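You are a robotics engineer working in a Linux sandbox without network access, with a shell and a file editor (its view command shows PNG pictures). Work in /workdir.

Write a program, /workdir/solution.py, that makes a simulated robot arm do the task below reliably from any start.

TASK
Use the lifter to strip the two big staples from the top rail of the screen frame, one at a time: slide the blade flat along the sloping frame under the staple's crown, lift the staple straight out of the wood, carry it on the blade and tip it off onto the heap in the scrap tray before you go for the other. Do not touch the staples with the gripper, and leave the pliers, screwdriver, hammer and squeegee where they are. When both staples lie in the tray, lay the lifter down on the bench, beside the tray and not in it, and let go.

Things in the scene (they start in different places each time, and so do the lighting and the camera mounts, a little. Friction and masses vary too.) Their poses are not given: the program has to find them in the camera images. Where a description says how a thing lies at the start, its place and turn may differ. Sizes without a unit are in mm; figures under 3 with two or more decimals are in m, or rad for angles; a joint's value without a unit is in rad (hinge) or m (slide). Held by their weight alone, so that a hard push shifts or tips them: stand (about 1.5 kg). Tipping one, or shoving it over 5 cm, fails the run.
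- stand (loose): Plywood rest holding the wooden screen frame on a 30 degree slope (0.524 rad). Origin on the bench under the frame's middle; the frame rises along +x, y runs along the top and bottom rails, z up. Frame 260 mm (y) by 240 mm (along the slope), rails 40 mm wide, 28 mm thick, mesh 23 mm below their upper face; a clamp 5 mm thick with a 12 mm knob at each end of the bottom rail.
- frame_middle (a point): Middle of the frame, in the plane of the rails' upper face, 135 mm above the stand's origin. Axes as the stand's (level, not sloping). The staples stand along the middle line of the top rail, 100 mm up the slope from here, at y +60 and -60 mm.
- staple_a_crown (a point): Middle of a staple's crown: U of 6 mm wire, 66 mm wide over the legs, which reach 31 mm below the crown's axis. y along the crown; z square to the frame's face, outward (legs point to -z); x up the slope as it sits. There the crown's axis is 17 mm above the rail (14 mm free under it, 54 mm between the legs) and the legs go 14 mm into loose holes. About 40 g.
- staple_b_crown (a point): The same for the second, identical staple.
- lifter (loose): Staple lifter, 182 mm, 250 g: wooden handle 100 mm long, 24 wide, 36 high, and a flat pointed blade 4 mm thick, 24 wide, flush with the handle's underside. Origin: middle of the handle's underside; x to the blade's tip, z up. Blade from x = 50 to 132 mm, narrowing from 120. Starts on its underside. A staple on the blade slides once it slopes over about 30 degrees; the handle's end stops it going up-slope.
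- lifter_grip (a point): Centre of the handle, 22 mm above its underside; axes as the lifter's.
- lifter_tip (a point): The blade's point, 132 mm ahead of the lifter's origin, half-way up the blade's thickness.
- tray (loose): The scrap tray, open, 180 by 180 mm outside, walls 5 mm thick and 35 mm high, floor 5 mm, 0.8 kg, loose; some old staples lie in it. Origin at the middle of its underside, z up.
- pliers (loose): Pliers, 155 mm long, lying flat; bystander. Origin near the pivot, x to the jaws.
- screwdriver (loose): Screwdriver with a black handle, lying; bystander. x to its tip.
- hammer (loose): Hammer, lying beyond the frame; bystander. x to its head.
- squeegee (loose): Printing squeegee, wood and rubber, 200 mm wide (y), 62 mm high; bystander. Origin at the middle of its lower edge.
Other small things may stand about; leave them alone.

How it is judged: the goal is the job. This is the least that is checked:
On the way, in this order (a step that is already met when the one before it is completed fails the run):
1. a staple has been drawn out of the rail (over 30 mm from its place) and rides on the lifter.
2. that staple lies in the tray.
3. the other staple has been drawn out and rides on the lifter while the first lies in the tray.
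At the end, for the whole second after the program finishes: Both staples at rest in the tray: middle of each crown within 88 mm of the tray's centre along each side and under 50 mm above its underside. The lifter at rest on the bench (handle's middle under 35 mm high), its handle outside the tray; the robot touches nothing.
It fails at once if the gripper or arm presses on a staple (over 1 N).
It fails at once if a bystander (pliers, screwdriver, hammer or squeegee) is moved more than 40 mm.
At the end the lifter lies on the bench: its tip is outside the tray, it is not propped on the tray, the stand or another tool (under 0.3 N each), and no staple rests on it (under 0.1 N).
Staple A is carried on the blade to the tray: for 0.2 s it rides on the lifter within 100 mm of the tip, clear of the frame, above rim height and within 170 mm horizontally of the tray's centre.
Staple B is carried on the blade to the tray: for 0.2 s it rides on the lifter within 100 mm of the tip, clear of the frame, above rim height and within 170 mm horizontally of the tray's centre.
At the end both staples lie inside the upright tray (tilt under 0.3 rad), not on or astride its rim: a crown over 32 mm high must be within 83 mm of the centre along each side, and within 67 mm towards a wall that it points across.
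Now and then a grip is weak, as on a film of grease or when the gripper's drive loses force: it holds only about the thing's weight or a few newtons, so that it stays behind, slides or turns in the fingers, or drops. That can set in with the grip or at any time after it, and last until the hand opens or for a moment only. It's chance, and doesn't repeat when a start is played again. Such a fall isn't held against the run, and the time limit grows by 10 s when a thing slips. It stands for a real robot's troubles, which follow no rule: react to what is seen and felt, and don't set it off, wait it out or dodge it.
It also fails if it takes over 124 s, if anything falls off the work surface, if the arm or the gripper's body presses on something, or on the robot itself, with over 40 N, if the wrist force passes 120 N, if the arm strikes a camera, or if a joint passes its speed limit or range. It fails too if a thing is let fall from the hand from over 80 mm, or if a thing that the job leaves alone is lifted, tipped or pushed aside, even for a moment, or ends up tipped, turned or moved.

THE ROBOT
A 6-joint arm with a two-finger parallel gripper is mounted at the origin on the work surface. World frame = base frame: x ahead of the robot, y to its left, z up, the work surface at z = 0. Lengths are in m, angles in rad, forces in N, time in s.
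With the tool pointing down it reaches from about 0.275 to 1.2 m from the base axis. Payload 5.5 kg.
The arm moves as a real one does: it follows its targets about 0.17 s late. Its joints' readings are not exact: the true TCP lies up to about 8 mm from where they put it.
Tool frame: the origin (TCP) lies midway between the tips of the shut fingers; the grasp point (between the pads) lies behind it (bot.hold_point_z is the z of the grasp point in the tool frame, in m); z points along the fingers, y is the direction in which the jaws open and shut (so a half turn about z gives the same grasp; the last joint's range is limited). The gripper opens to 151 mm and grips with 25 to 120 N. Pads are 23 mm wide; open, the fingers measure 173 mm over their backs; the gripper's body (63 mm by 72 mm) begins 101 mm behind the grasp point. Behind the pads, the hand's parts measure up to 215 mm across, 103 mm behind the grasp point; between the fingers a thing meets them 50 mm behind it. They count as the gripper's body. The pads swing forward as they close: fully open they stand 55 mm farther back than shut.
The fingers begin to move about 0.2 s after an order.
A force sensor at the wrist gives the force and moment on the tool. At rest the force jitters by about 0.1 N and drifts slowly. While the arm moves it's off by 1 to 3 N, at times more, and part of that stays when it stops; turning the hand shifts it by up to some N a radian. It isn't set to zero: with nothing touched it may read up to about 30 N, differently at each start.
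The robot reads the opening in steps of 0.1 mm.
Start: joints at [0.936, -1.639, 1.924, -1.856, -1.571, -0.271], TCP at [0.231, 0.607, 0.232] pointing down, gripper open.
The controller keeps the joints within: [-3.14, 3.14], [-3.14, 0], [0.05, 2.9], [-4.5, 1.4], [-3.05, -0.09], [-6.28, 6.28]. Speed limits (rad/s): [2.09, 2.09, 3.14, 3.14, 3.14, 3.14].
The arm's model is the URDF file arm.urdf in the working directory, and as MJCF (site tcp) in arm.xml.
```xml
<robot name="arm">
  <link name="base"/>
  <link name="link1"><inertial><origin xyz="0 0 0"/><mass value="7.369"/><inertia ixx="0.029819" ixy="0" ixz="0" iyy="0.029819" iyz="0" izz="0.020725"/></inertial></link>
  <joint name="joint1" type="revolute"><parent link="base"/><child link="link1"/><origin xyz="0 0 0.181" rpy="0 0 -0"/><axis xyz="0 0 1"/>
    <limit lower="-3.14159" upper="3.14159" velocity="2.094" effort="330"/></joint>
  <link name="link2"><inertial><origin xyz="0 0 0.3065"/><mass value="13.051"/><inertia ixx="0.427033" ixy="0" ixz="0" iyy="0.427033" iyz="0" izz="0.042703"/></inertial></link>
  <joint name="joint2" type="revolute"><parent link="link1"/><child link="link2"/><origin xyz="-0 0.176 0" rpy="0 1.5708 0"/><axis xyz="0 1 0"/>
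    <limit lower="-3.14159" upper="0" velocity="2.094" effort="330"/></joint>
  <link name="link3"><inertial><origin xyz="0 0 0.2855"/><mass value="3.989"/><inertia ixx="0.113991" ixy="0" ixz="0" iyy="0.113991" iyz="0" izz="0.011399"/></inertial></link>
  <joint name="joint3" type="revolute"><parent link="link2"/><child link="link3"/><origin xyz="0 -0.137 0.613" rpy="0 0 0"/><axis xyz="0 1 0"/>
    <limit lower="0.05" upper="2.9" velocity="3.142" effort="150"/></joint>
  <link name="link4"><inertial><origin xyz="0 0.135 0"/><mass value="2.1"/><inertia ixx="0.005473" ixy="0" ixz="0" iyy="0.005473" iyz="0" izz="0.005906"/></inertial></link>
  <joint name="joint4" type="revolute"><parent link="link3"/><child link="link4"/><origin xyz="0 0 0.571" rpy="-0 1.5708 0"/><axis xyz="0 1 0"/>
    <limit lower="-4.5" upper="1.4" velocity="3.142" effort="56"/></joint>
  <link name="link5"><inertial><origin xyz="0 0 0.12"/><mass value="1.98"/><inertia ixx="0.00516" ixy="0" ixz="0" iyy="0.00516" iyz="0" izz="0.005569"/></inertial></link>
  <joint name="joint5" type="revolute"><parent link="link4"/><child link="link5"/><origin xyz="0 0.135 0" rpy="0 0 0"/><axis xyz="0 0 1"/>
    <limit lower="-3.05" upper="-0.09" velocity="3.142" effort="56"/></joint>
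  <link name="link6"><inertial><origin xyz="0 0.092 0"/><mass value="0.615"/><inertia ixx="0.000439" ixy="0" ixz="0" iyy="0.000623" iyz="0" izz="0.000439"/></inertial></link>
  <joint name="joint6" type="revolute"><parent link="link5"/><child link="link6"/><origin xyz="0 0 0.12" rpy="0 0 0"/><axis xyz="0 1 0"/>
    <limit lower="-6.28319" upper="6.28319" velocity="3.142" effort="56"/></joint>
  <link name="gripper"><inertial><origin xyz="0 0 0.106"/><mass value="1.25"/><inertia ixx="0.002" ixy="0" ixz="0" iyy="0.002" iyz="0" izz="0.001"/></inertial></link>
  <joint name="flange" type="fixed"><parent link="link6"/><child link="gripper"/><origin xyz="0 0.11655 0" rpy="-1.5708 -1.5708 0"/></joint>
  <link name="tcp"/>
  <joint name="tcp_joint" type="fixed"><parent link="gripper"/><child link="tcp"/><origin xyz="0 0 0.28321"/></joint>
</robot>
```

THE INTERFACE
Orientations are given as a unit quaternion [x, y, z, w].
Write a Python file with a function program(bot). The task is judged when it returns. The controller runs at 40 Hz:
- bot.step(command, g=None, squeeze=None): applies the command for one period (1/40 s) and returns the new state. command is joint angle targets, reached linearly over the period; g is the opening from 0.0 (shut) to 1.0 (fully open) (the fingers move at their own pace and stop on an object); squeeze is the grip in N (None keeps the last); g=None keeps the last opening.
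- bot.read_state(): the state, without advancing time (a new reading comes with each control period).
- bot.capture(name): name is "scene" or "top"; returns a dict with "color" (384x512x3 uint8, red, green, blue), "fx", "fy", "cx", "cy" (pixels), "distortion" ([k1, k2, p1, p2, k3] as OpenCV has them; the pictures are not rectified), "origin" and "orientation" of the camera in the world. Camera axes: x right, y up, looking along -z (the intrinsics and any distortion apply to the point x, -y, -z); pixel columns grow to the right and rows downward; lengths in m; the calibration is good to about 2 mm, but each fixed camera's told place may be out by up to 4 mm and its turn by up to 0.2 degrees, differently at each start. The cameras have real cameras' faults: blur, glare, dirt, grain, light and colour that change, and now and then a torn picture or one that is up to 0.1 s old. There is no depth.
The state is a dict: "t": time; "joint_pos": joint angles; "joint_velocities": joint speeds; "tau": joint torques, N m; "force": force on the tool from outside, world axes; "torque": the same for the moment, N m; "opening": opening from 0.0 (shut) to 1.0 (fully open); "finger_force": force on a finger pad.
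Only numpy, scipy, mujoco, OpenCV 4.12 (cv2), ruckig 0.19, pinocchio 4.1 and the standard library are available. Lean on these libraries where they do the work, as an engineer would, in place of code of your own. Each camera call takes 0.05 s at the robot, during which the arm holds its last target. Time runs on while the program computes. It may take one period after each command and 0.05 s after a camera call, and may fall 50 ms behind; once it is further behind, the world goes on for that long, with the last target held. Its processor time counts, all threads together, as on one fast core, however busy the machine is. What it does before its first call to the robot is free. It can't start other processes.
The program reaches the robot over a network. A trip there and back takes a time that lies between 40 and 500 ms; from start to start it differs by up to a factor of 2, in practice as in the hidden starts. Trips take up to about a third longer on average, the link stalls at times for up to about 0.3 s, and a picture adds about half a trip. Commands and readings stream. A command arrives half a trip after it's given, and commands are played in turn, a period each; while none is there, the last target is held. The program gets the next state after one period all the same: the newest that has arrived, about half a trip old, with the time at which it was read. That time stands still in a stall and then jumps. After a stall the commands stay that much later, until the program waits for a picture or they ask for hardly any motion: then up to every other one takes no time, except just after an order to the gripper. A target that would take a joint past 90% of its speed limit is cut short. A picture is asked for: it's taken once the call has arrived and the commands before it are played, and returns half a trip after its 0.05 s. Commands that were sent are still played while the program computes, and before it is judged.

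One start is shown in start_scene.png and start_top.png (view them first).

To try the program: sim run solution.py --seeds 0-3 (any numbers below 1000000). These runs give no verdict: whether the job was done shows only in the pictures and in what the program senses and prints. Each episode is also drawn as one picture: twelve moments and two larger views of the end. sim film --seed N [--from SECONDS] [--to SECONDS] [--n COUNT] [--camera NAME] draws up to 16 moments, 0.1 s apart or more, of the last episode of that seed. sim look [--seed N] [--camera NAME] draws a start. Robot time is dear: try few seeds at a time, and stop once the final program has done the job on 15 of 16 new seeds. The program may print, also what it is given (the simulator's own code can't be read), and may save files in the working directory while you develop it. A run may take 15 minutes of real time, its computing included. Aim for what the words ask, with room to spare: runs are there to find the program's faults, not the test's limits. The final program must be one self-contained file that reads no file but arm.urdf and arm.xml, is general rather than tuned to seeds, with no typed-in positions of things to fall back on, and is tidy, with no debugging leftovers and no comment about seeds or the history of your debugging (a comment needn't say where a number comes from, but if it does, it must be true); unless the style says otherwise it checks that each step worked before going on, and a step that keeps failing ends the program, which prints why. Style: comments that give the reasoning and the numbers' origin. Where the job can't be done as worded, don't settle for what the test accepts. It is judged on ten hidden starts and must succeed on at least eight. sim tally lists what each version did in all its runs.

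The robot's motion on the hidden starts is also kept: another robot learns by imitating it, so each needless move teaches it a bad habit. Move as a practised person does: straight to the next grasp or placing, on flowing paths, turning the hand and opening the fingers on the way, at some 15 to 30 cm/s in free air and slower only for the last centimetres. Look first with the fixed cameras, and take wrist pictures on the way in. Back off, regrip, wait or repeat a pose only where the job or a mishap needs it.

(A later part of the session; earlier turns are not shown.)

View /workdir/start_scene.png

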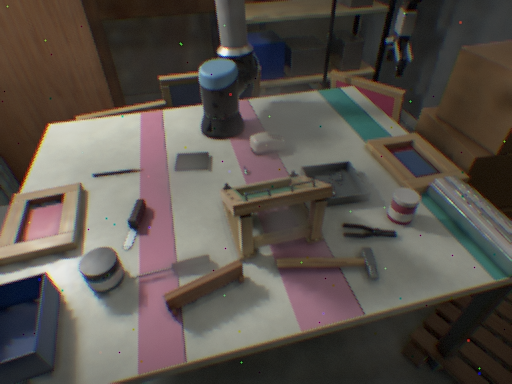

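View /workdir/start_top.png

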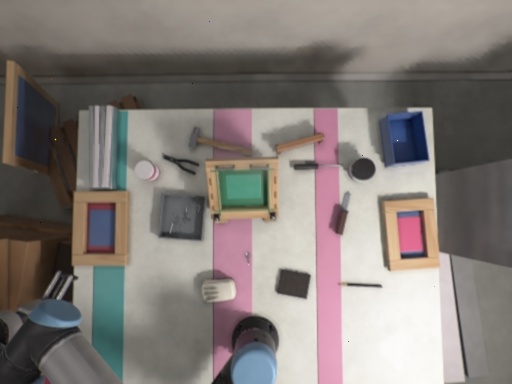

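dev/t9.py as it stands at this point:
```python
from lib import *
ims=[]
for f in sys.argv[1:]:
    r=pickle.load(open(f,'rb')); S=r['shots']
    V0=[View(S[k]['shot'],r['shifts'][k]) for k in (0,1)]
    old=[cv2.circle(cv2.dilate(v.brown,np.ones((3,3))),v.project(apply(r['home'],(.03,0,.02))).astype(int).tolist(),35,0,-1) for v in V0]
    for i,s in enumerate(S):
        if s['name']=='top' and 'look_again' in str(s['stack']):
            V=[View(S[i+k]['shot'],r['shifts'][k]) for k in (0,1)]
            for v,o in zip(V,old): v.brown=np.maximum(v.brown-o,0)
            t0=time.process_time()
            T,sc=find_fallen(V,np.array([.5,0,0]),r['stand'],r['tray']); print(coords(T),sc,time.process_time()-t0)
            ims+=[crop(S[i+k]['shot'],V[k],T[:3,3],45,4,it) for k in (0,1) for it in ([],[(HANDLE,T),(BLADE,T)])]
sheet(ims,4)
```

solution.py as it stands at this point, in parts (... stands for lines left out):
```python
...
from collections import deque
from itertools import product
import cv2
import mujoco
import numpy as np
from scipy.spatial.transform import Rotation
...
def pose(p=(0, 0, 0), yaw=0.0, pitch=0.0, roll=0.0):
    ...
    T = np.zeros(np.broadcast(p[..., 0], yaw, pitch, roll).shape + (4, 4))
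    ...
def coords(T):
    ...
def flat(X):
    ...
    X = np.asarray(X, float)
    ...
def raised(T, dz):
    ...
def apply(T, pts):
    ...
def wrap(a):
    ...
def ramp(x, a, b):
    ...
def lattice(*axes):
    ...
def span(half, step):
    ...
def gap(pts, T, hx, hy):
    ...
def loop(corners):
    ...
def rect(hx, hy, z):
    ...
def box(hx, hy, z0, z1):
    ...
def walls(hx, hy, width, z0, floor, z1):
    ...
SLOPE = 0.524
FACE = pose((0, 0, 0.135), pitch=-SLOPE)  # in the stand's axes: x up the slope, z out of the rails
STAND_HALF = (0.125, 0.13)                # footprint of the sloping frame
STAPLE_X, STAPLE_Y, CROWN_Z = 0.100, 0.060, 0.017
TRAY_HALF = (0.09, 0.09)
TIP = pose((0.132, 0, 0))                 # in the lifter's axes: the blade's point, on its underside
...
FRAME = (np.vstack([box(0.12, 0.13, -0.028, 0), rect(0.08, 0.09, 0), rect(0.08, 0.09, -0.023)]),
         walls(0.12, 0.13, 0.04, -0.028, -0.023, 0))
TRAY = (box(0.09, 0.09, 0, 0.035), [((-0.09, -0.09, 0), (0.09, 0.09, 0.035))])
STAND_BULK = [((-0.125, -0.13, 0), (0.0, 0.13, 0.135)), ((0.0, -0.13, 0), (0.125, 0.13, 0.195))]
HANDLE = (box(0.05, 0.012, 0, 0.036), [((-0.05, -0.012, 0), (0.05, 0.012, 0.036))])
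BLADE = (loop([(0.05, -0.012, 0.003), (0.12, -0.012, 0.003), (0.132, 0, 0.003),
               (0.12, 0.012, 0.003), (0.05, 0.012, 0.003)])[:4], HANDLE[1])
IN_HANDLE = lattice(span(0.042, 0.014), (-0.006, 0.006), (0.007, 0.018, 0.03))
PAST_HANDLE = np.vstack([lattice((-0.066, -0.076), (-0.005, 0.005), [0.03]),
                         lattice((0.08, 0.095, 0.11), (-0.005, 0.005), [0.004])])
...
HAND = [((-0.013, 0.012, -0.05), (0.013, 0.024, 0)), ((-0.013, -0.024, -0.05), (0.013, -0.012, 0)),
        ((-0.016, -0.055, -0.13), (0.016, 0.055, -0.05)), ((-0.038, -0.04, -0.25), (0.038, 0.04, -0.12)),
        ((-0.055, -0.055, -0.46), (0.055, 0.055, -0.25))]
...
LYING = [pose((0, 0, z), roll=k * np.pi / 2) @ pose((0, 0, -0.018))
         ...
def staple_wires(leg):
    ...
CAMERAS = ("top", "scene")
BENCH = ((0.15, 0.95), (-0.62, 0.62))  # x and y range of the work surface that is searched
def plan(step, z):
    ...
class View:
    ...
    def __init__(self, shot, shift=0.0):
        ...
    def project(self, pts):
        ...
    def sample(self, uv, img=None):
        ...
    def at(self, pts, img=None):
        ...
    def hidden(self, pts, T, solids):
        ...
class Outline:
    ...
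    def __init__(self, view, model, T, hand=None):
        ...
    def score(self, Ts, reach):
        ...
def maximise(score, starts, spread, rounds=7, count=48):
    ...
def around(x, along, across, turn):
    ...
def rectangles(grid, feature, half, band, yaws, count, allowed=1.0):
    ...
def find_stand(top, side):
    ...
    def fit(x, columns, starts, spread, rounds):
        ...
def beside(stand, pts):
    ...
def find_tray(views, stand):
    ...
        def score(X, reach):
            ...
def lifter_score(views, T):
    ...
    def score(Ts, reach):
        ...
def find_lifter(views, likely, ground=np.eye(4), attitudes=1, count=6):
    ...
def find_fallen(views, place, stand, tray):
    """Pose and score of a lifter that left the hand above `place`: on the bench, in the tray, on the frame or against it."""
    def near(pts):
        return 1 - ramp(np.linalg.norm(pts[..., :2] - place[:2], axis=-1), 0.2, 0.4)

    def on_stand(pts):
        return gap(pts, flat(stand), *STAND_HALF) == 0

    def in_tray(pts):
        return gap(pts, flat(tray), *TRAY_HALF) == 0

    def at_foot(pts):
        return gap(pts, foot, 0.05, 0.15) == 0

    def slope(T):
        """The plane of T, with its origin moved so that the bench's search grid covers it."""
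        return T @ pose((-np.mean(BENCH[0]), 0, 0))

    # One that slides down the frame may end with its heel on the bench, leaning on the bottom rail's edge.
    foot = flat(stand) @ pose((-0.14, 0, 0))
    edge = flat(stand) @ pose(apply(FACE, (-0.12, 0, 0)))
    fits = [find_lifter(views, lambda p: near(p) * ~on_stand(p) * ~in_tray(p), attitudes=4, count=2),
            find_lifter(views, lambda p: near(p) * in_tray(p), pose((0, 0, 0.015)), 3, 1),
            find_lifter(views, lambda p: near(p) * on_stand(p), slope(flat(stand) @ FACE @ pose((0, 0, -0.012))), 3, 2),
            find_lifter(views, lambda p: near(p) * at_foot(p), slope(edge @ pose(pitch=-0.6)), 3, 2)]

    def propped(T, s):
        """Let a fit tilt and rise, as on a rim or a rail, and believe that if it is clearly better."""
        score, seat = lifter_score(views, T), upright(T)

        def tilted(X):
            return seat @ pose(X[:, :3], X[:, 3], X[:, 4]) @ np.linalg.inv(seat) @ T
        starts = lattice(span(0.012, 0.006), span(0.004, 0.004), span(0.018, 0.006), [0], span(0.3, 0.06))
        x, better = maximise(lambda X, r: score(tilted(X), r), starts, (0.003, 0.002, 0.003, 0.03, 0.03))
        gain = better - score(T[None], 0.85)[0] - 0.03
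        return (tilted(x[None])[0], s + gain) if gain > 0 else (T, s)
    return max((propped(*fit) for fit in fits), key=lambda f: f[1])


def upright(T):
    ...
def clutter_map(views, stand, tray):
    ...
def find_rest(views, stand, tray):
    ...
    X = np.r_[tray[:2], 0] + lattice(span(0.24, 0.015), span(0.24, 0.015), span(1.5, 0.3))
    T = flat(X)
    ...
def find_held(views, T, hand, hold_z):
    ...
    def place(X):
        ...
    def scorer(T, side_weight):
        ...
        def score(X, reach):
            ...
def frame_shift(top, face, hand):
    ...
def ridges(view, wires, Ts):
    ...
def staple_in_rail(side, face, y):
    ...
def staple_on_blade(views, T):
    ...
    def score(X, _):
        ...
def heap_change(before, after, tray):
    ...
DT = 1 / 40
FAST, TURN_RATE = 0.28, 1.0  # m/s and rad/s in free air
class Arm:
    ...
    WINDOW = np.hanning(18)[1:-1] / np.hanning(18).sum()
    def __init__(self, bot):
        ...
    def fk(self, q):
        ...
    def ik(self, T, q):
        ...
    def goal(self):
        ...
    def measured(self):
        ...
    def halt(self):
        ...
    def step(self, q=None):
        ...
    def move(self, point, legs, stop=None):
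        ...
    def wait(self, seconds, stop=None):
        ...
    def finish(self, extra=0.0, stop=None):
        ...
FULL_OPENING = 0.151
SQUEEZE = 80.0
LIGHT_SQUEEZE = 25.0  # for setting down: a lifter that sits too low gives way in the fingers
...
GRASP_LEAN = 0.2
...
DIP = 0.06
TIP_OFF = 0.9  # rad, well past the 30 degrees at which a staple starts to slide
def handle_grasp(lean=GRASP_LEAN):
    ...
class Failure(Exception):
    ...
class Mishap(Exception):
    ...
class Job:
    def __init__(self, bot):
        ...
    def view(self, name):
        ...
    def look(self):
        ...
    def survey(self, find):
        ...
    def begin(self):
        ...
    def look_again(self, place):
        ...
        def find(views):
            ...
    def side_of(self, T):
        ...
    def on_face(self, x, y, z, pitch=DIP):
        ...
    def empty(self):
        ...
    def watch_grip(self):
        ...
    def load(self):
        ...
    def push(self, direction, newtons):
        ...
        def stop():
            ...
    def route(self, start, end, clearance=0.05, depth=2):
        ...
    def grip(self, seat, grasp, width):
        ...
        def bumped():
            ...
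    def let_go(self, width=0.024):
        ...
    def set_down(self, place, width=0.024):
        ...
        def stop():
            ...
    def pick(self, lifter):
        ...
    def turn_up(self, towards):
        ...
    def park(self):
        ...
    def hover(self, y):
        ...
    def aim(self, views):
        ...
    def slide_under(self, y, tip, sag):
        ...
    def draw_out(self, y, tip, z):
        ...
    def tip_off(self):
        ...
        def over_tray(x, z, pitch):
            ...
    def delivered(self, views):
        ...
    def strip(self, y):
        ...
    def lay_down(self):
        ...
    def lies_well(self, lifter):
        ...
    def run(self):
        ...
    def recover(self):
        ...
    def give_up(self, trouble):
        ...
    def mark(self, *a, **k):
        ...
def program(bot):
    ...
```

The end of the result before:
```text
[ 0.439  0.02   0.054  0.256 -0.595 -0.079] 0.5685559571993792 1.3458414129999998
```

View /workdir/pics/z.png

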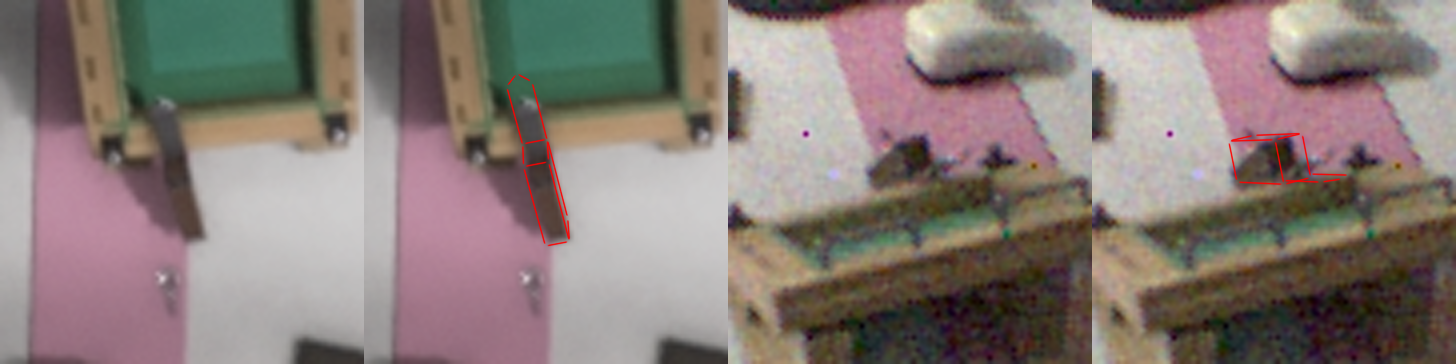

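```bash
cd /workdir; python - <<'E'
s=open('solution.py').read()
def rep(a,b,n=1):
    global s
    assert s.count(a)==n,(a,s.count(a))
    s=s.replace(a,b)
rep('''3, 2),
            find_lifter(views, lambda p: near(p) * at_foot(p), slope(edge @ pose(pitch=-0.6)), 3, 2)]
''','''3, 2)]
    # One that slides down the frame may end with its heel on the bench, leaning on the bottom rail's edge.
    edge = flat(stand) @ pose(apply(FACE, (-0.12, 0, 0)))
    for steep in (0.55, 0.75, 0.95):
        def leaning(pts):
            heel_down = abs(pts[..., 2] - 0.05 * np.sin(steep) - 0.004) < 0.012
            return near(pts) * heel_down * (gap(pts, edge, 0.15, 0.15) == 0)
        fits.append(find_lifter(views, leaning, slope(edge @ pose(pitch=-steep)), 3, 1))
''')
rep('''    def at_foot(pts):
        return gap(pts, foot, 0.05, 0.15) == 0

''','')
rep('''    # One that slides down the frame may end with its heel on the bench, leaning on the bottom rail's edge.
    foot = flat(stand) @ pose((-0.14, 0, 0))
    edge = flat(stand) @ pose(apply(FACE, (-0.12, 0, 0)))
''','')
open('solution.py','w').write(s)
E
python dev/t9.py data/m_520321.pkl data/m_523189.pkl data/m_495193.pkl
```

View /workdir/pics/z.png

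```text
[ 0.434  0.019  0.033  0.232 -0.727 -0.078] 0.5672687427225944 1.6221318999999998
[ 0.445 -0.1    0.012 -0.538  0.     1.571] 0.6042654452517023 1.522535989
[ 0.414 -0.09   0.012 -2.971  0.    -1.571] 0.7136009157586494 1.5546414739999994
```

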